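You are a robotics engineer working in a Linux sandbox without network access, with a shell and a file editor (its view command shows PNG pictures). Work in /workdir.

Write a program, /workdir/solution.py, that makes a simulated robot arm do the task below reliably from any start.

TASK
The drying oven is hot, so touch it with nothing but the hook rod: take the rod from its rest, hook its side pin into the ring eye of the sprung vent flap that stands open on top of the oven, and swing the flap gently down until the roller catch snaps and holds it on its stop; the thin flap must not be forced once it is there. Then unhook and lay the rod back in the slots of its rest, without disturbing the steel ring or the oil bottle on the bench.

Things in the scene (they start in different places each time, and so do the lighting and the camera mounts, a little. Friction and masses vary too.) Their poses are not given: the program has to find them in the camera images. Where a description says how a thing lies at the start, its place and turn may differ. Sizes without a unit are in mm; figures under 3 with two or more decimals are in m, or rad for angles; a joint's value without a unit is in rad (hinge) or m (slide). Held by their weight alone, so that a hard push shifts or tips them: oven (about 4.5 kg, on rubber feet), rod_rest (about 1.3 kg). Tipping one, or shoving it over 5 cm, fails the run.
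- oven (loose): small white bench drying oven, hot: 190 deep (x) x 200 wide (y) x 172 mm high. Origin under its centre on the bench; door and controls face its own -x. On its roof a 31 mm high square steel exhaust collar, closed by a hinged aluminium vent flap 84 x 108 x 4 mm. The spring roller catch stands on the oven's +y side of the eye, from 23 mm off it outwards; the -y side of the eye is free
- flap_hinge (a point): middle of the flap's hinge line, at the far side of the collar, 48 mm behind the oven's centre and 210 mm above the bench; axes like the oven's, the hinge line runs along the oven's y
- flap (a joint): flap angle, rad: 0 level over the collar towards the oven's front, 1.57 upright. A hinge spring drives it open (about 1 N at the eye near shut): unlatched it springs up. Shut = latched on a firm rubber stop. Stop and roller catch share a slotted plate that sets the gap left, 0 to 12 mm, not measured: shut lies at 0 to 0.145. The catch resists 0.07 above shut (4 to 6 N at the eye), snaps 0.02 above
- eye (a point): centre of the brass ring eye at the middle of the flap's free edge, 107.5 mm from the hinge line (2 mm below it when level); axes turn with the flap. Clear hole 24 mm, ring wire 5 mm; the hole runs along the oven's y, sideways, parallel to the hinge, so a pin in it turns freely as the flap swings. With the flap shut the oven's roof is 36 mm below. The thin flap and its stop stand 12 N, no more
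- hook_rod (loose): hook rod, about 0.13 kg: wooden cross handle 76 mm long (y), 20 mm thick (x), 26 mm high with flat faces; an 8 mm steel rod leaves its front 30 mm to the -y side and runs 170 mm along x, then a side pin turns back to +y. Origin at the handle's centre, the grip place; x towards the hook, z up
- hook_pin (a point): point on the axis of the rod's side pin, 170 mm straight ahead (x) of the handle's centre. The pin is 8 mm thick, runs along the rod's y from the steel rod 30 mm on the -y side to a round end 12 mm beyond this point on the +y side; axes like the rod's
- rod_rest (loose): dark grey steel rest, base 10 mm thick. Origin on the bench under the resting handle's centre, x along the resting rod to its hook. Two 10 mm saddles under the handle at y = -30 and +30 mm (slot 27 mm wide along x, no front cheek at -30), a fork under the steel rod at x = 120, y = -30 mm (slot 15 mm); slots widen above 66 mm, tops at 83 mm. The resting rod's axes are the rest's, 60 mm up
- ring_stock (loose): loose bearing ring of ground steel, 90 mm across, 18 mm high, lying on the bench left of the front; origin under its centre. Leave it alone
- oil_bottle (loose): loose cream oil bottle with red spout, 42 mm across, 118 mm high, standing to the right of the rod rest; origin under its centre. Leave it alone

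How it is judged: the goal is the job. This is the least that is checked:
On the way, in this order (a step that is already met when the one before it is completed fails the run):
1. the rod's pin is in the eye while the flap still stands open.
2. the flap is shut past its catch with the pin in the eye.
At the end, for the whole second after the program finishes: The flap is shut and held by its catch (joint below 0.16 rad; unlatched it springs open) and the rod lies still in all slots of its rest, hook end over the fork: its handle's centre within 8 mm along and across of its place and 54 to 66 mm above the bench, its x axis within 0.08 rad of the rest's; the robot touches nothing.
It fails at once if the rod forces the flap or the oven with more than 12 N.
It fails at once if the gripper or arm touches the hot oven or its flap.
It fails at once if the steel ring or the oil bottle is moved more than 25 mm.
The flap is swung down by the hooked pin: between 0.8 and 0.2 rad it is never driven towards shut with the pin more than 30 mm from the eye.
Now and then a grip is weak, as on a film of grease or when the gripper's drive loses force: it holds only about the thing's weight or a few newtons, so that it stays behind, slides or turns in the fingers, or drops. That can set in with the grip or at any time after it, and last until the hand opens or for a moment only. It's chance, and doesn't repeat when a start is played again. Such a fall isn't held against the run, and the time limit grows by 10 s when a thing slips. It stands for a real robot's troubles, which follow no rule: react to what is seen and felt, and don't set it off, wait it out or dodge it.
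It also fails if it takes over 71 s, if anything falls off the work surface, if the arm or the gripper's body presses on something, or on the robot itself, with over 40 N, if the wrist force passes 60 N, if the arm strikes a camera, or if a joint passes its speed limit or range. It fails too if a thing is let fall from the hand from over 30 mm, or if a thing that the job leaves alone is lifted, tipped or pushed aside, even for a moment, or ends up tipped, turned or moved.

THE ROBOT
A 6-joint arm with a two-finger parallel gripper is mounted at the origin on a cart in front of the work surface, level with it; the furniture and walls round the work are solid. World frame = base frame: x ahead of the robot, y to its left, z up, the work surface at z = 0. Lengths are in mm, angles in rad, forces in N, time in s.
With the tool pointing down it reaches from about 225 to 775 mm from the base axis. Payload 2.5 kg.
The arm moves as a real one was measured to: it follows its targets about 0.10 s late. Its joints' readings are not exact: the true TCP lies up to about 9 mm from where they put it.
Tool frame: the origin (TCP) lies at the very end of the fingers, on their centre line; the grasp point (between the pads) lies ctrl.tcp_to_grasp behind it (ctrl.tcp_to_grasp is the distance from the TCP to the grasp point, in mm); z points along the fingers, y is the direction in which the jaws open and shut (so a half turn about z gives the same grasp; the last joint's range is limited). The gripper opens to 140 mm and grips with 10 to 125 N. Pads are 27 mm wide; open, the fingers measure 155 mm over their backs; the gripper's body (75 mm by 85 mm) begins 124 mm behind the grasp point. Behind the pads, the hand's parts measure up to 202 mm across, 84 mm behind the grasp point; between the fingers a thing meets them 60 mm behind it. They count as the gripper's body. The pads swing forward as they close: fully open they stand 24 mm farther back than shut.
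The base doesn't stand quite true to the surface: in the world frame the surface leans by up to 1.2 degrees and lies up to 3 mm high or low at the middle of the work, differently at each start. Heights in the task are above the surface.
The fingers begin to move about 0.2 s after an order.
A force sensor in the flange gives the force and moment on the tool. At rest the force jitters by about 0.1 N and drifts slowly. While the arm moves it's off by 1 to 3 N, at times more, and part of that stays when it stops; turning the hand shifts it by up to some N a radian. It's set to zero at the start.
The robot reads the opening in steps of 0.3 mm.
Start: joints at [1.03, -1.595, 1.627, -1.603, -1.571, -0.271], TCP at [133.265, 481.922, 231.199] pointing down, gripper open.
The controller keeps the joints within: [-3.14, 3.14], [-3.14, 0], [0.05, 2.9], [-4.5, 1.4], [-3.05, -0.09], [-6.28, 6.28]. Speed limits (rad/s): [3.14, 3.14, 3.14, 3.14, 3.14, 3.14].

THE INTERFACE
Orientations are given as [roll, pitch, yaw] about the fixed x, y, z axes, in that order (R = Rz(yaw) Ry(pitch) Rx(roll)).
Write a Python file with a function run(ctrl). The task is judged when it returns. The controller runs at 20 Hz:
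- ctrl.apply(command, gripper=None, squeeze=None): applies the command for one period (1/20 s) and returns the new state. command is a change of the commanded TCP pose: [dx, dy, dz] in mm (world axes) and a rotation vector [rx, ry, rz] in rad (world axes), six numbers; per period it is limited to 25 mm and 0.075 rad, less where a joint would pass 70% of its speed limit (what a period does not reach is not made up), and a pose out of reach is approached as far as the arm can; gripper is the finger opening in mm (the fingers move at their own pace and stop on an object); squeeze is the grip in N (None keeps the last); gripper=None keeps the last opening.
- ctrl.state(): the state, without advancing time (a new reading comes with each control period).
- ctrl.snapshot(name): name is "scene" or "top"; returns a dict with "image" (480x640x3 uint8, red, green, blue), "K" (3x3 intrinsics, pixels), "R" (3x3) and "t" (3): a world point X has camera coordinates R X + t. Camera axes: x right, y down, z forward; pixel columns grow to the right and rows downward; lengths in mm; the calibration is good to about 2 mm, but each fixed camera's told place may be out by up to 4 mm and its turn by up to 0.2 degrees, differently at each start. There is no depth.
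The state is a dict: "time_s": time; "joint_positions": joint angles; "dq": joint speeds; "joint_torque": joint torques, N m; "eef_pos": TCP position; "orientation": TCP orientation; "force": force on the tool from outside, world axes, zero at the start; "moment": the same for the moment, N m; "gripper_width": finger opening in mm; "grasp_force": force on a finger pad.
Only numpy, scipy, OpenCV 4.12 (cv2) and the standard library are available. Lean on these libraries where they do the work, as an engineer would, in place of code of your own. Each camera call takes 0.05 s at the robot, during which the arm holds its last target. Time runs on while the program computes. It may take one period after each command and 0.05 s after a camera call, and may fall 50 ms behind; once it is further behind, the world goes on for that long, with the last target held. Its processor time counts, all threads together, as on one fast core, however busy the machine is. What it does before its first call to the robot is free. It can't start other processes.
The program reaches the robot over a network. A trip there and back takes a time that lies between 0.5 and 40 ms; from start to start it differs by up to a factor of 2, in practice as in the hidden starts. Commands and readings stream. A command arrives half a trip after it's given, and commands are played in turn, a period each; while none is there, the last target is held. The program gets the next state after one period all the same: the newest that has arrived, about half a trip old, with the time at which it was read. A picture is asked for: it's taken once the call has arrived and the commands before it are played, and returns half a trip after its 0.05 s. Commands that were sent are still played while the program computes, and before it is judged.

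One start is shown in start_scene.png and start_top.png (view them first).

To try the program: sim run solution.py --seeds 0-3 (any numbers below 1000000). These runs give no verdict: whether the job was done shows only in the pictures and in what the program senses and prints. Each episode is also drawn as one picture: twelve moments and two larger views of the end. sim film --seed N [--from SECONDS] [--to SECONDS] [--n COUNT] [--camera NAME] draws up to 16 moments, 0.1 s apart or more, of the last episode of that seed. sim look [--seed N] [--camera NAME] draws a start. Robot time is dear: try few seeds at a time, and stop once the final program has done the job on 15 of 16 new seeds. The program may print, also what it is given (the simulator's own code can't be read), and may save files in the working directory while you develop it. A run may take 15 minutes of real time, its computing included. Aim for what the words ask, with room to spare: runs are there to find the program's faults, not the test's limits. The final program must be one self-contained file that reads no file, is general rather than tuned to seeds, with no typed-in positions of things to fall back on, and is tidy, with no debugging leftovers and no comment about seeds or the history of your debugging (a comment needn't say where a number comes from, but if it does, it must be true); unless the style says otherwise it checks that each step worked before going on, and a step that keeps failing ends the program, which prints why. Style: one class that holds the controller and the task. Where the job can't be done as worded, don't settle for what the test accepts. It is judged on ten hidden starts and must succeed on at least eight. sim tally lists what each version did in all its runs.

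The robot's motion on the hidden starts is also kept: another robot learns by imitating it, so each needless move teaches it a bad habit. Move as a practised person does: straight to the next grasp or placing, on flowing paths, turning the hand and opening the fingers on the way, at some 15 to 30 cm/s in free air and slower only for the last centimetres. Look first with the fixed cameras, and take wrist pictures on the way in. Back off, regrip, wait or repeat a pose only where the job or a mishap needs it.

View /workdir/start_scene.png

View /workdir/start_top.png

```bash
cd /workdir; ls -la; sim --help; nproc; python3 -V; python3 -c "import scipy, numpy; print(scipy.__version__, numpy.__version__)"; pip list 2>/dev/null
```

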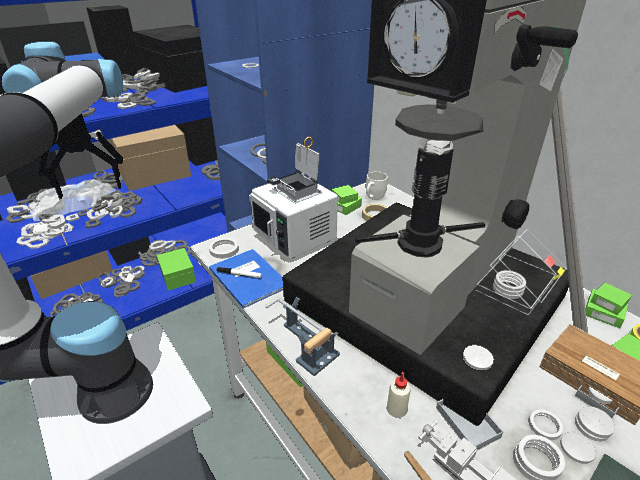

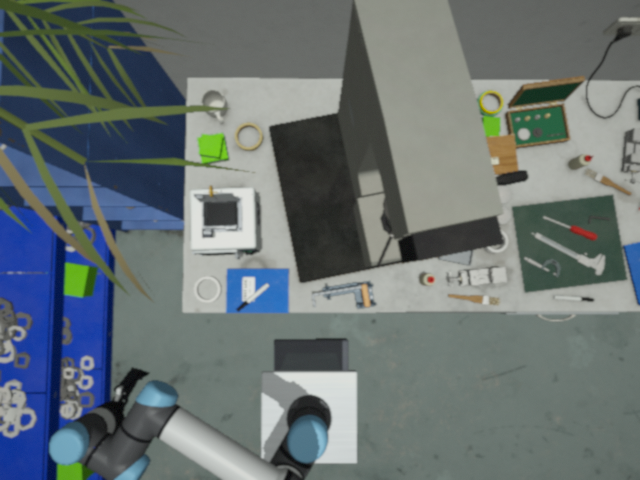

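```text
total 928
drwxr-xr-x  3 agent agent   4096 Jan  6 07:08 .
drwxr-xr-x 23 root  root    4096 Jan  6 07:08 ..
drwxr-xr-x  2 agent agent   4096 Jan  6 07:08 pics
-rw-r--r--  1 agent agent 556425 Jan  1  1970 start_scene.png
-rw-r--r--  1 agent agent 377753 Jan  1  1970 start_top.png
usage: sim [-h] {run,look,film,tally} ...

positional arguments:
  {run,look,film,tally}

options:
  -h, --help            show this help message and exit
4
Python 3.13.15
1.16.1 2.3.5
```

```bash
cd /workdir; sim run --help; sim look --help; sim film --help; ls pics
cat > grab.py <<'E'
import numpy as np, pickle, os, time
def run(ctrl):
    s=ctrl.state(); print(s, ctrl.tcp_to_grasp, [a for a in dir(ctrl) if not a.startswith('_')])
    d={n:ctrl.snapshot(n) for n in ('scene','top')}
    for n in d: print(n,d[n]['K'],d[n]['R'],d[n]['t'], -np.array(d[n]['R']).T@d[n]['t'])
    k=len([f for f in os.listdir('data')])
    pickle.dump(d,open('data/s_%d.pkl'%int(time.time()*1000),'wb'))
E
mkdir -p data; time sim run grab.py --seeds 0-0; ls data pics
```

```text
usage: sim run [-h] [--seeds SEEDS] [--film] program

positional arguments:
  program

options:
  -h, --help     show this help message and exit
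  --seeds SEEDS
  --film
usage: sim look [-h] [--seed SEED] [--camera CAMERA]

options:
  -h, --help       show this help message and exit
  --seed SEED
  --camera CAMERA
usage: sim film [-h] [--seed SEED] [--from START] [--to STOP] [--n N]
                [--camera CAMERA]

options:
  -h, --help       show this help message and exit
  --seed SEED
  --from START
  --to STOP
  --n N
  --camera CAMERA
seed 0: ran (1.41 s)
  peaks (forces smoothed over 0.04 s; joint_speed as a share of its limit): {'wrist_N': 0.02, 'joint_speed': 0.0}
  printed:
    {'time_s': 0.0, 'joint_positions': array([ 1.029672, -1.594512,  1.627248, -1.603488, -1.5708  , -0.271356]), 'dq': array([ 4.70792558e-04, -6.84645364e-04, -1.13640237e-03, -4.60862796e-04,
           -1.58638633e-03,  9.65113567e-05]), 'joint_torque': array([ 4.28344129e-02, -2.30297255e+01, -2.36414796e+01, -2.64814798e+00,
           -2.30963740e-02,  1.80584780e-02]), 'eef_pos': array([133.2675331 , 481.89932651, 231.17983608]), 'orientation': array([-3.14158431e+00,  4.36893619e-05,  1.30102800e+00]), 'force': array([0., 0., 0.]), 'moment': array([-4.27878660e-05, -6.02038944e-04,  3.64179618e-04]), 'grasp_force': 0.0, 'gripper_width': 139.935} 18.8 ['Unreachable', 'apply', 'snapshot', 'state', 'tcp_to_grasp']
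    scene [[443.64143959   0.         319.60151538]
     [  0.         443.64143959 238.40876811]
     [  0.           0.           1.        ]] [[ 0.78637106 -0.61683896 -0.03361915]
     [-0.36280268 -0.41709816 -0.83330867]
     [ 0.49999477  0.66748694 -0.55178475]] [-436.47127436  339.85401891  980.95180386] [ -23.94244568 -782.25252599  809.80375022]
    top [[466.15863595   0.         322.15963246]
     [  0.         466.15863595 243.51288934]
     [  0.           0.           1.        ]] [[ 0.00410908 -0.99994632 -0.00951134]
     [-0.99859735 -0.00360108 -0.05282387]
     [ 0.05278679  0.00971506 -0.99855855]] [ -11.25152933  566.50651618 1536.14593105] [ 484.66993167  -24.13463721 1563.74970116]
1 run
data:
s_1799219319452.pkl

pics:

real	0m5.402s
user	0m0.025s
sys	0m0.004s
```

```bash
cd /workdir; cat > grab.py <<'E'
import numpy as np, pickle, os, time
def run(ctrl):
    d={n:ctrl.snapshot(n) for n in ('scene','top')}
    k=len(os.listdir('data'))
    f='data/s_%d.pkl'%int(time.time()*1000)
    pickle.dump(d,open(f,'wb')); print(f)
E
rm data/*; for i in 0 1 2 3 4 5 6 7 8 9 10 11; do sim run grab.py --seeds $i-$i >/dev/null; mv data/s_* data/d$i.pkl; done; ls data pics; sim tally
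cat > v.py <<'E'
import pickle,cv2,numpy as np
for cam,box in (('scene',(200,110,440,400)),('top',(165,150,445,330))):
    ims=[]
    for i in range(12):
        d=pickle.load(open(f'data/d{i}.pkl','rb'))[cam]
        ims.append(cv2.resize(d['image'][box[1]:box[3],box[0]:box[2],::-1],None,fx=2,fy=2,interpolation=cv2.INTER_CUBIC))
        print(cam,i,(-d['R'].T@d['t']).round(),d['K'][0,0])
    n=4 if cam=='scene' else 3
    cv2.imwrite(f'm_{cam}.png',np.vstack([np.hstack(ims[k:k+n]) for k in range(0,12,n)]))
E
python3 v.py
```

View /workdir/m_scene.png

View /workdir/m_top.png

```text
data:
d0.pkl
d1.pkl
d10.pkl
d11.pkl
d2.pkl
d3.pkl
d4.pkl
d5.pkl
d6.pkl
d7.pkl
d8.pkl
d9.pkl

pics:
version 1, grab.py: 1 runs, on seeds 0; peak wrist force 0 N, highest fall 0 mm, largest shift of a thing to be left alone 0 mm
version 2, grab.py: 12 runs, on seeds 0-11; peak wrist force 0 N, highest fall 0 mm, largest shift of a thing to be left alone 0 mm
The program as it stands hasn't run.
scene 0 [ -24. -782.  810.] 443.6414395914655
scene 1 [   5. -754.  830.] 443.6414395914655
scene 2 [ -31. -786.  813.] 443.6414395914655
scene 3 [ -36. -769.  812.] 443.6414395914655
scene 4 [  -3. -749.  852.] 443.6414395914655
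scene 5 [ -18. -761.  804.] 443.6414395914655
scene 6 [   5. -750.  849.] 443.6414395914655
scene 7 [ -45. -781.  797.] 443.6414395914655
scene 8 [ -34. -754.  842.] 443.6414395914655
scene 9 [ -15. -736.  829.] 443.6414395914655
scene 10 [ -26. -760.  819.] 443.6414395914655
scene 11 [ -43. -745.  835.] 443.6414395914655
top 0 [ 485.  -24. 1564.] 466.15863594726295
top 1 [ 512.  -16. 1559.] 466.15863594726295
top 2 [ 465.  -47. 1584.] 466.15863594726295
top 3 [ 455.  -34. 1576.] 466.15863594726295
top 4 [ 506.  -14. 1559.] 466.15863594726295
top 5 [ 463.  -46. 1584.] 466.15863594726295
top 6 [ 493.  -44. 1588.] 466.15863594726295
top 7 [ 474.  -33. 1555.] 466.15863594726295
top 8 [ 472.   -9. 1575.] 466.15863594726295
top 9 [ 480.  -14. 1581.] 466.15863594726295
top 10 [ 496.  -34. 1590.] 466.15863594726295
top 11 [ 452.  -10. 1552.] 466.15863594726295
```

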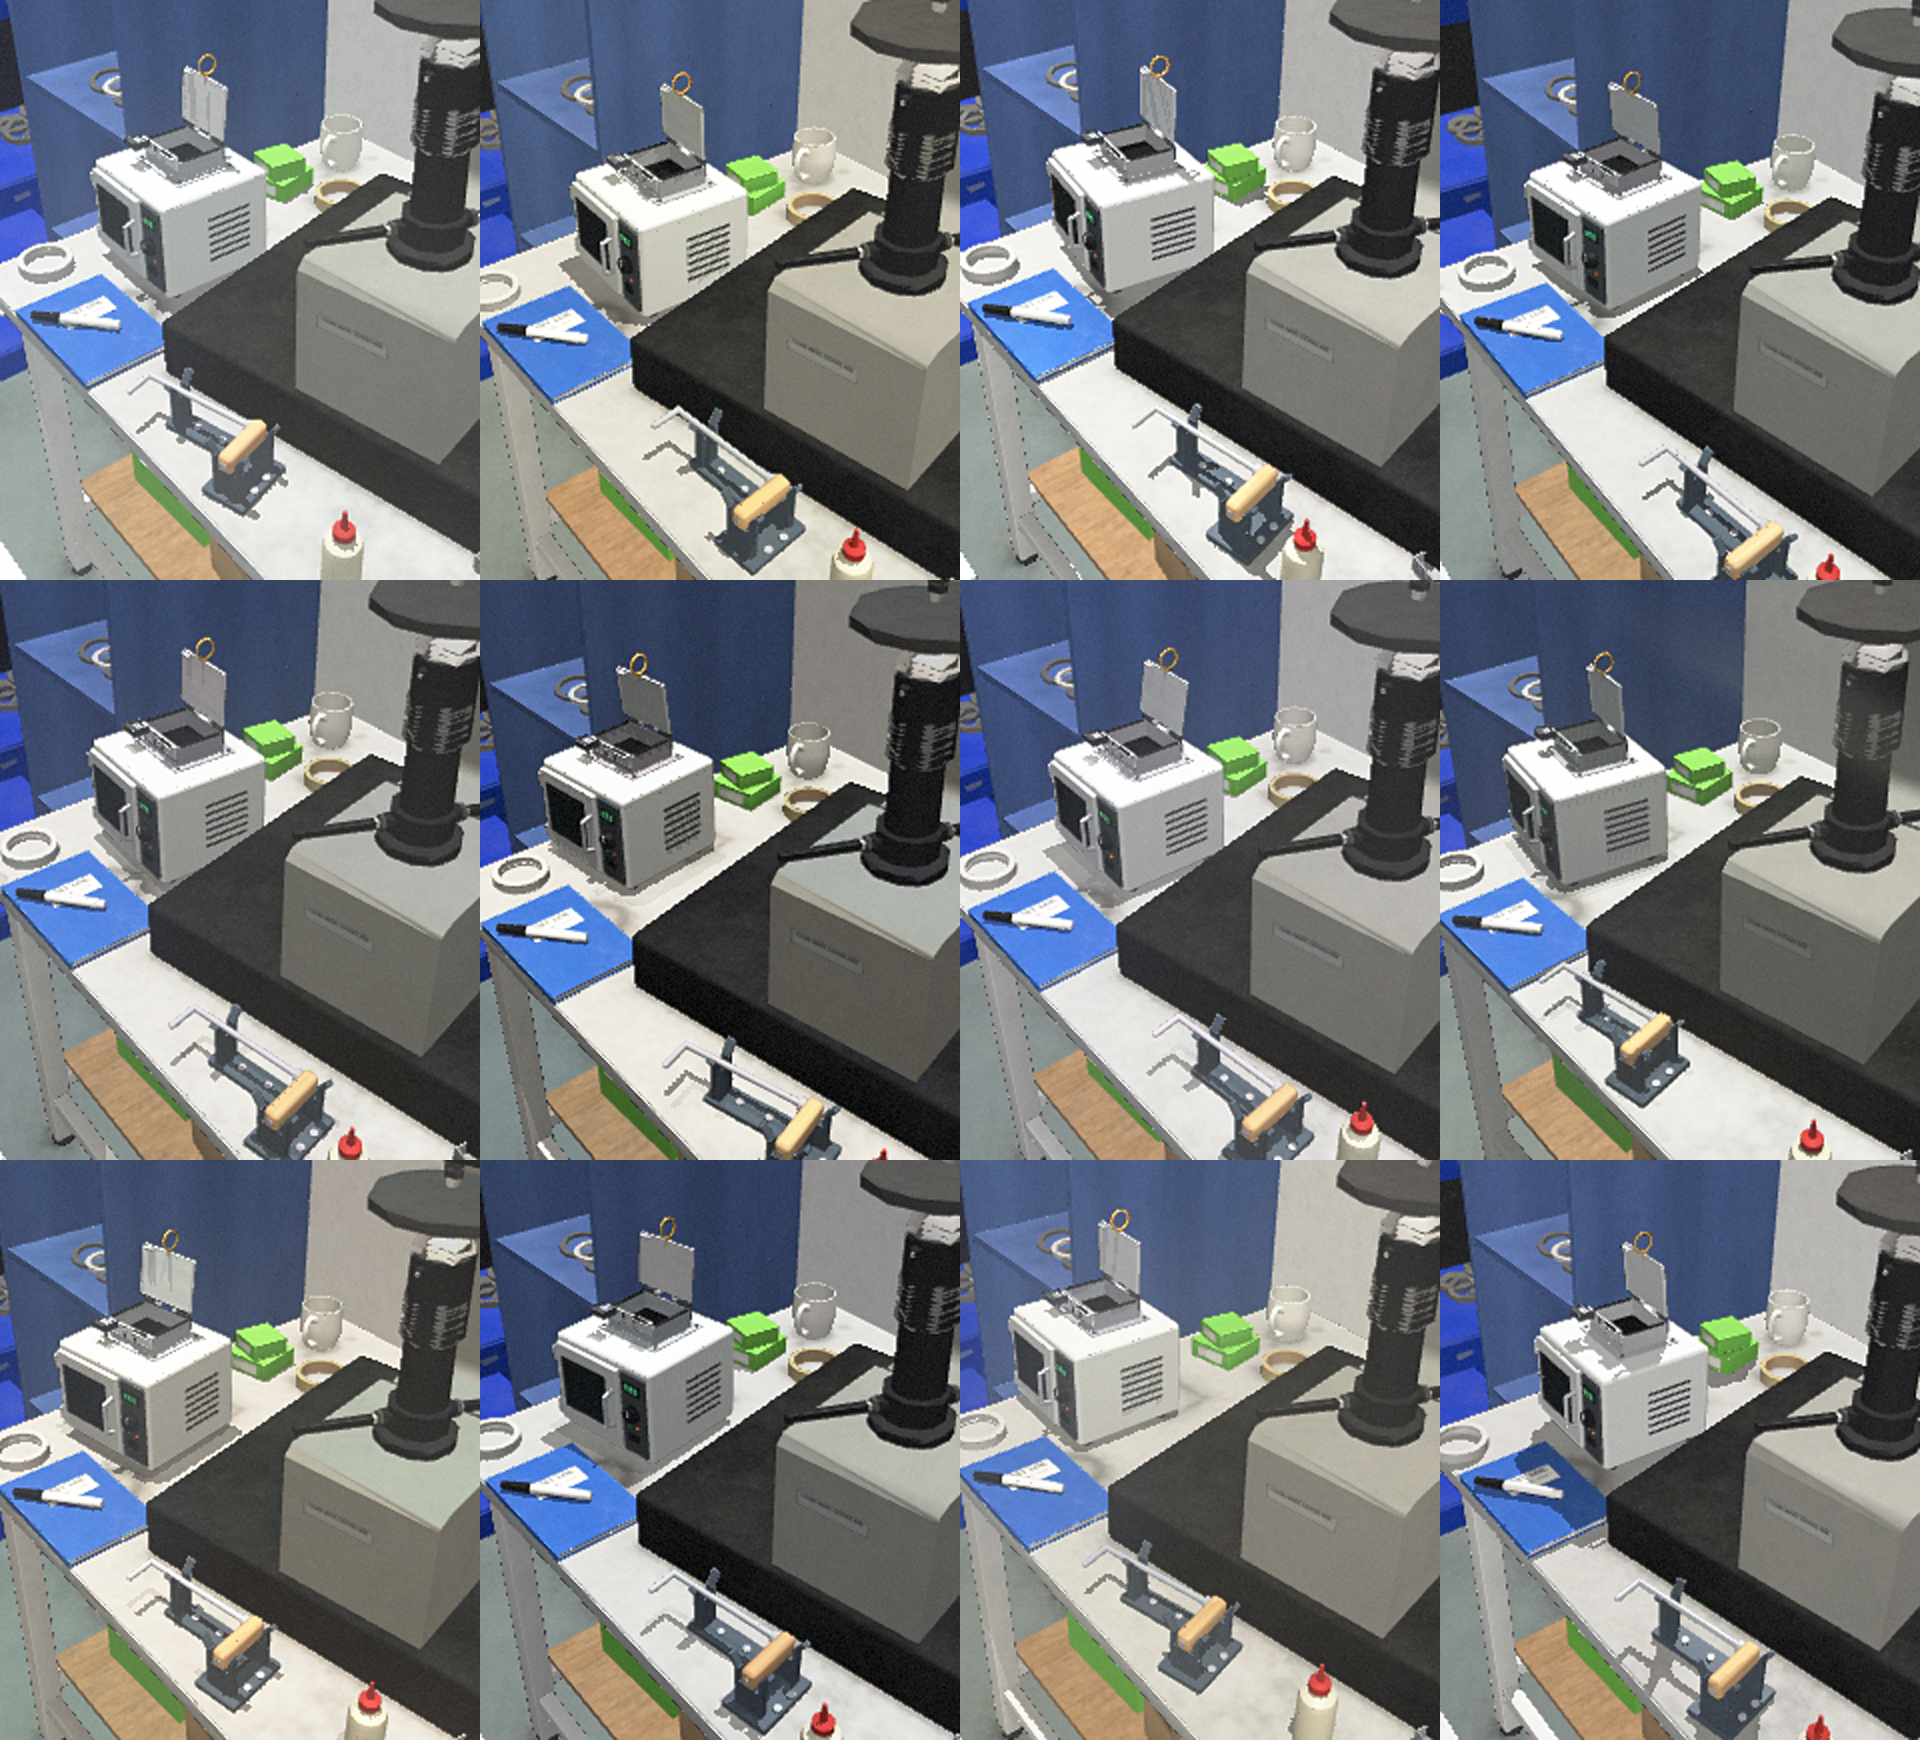

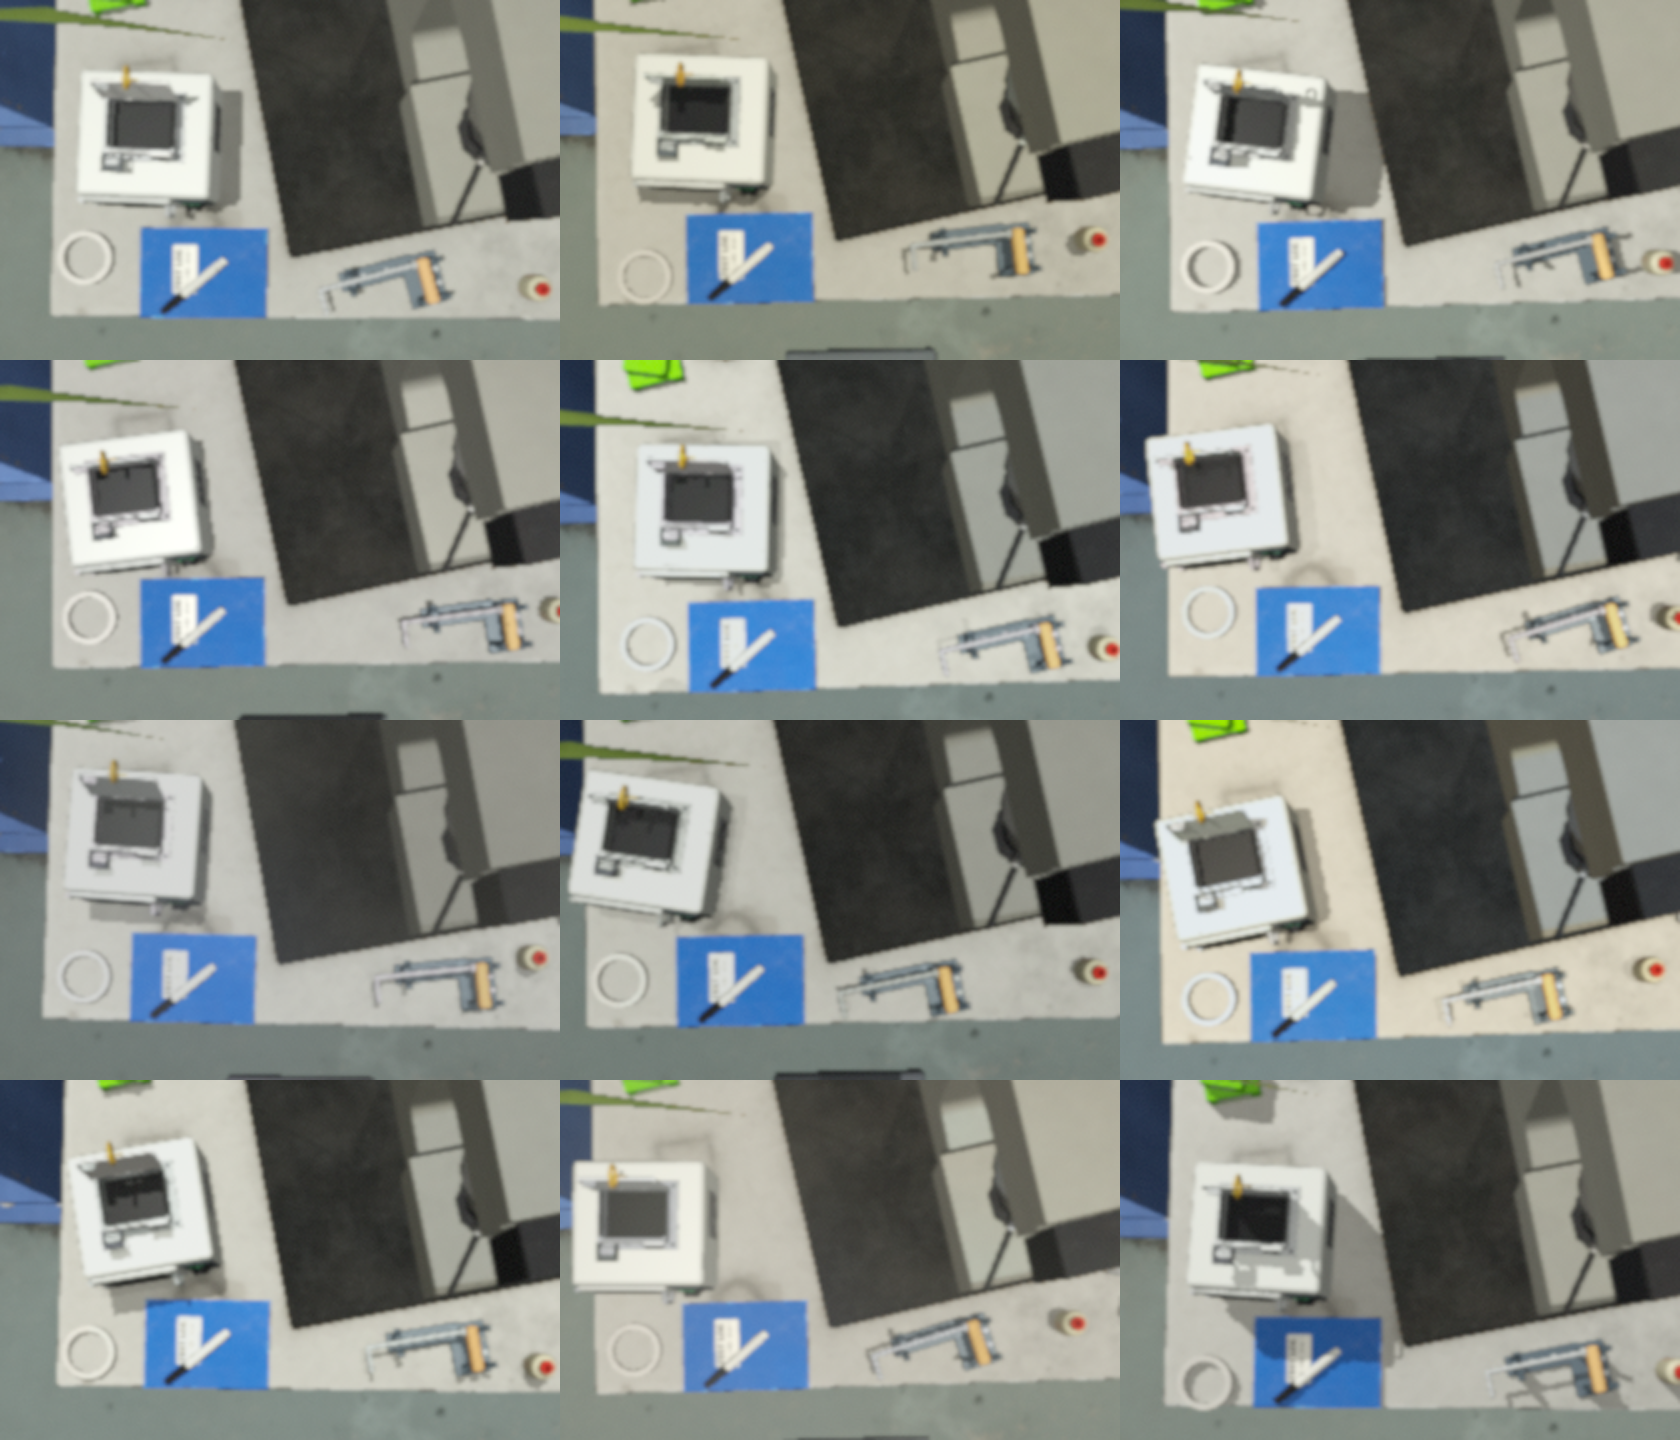

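```bash
cd /workdir; cat > v2.py <<'E'
import pickle,cv2,numpy as np
def crop(d,X,r,f):
    p=d['K']@(d['R']@np.array(X,float)+d['t']);u,v=(p[:2]/p[2]).astype(int)
    return cv2.resize(d['image'][v-r:v+r,u-r:u+r,::-1],None,fx=f,fy=f,interpolation=cv2.INTER_CUBIC)
rows=[]
for i in (0,9):
    D=pickle.load(open(f'data/d{i}.pkl','rb'))
    rows.append(np.hstack([crop(D['scene'],(600,300,170),70,6),crop(D['scene'],(310,-100,50),60,7)]))
cv2.imwrite('z.png',np.vstack(rows))
rows=[]
for i in (0,9):
    D=pickle.load(open(f'data/d{i}.pkl','rb'))
    rows.append(np.hstack([crop(D['top'],(560,300,170),50,8),crop(D['top'],(310,-100,50),50,8)]))
cv2.imwrite('z2.png',np.vstack(rows))
E
python3 v2.py; sim look --seed 0 --camera wrist; sim look --seed 0; ls pics
```

View /workdir/z.png

View /workdir/z2.png

```text
picture: /workdir/pics/look_2.png
look_2.png
refused: cameras: scene, top
```

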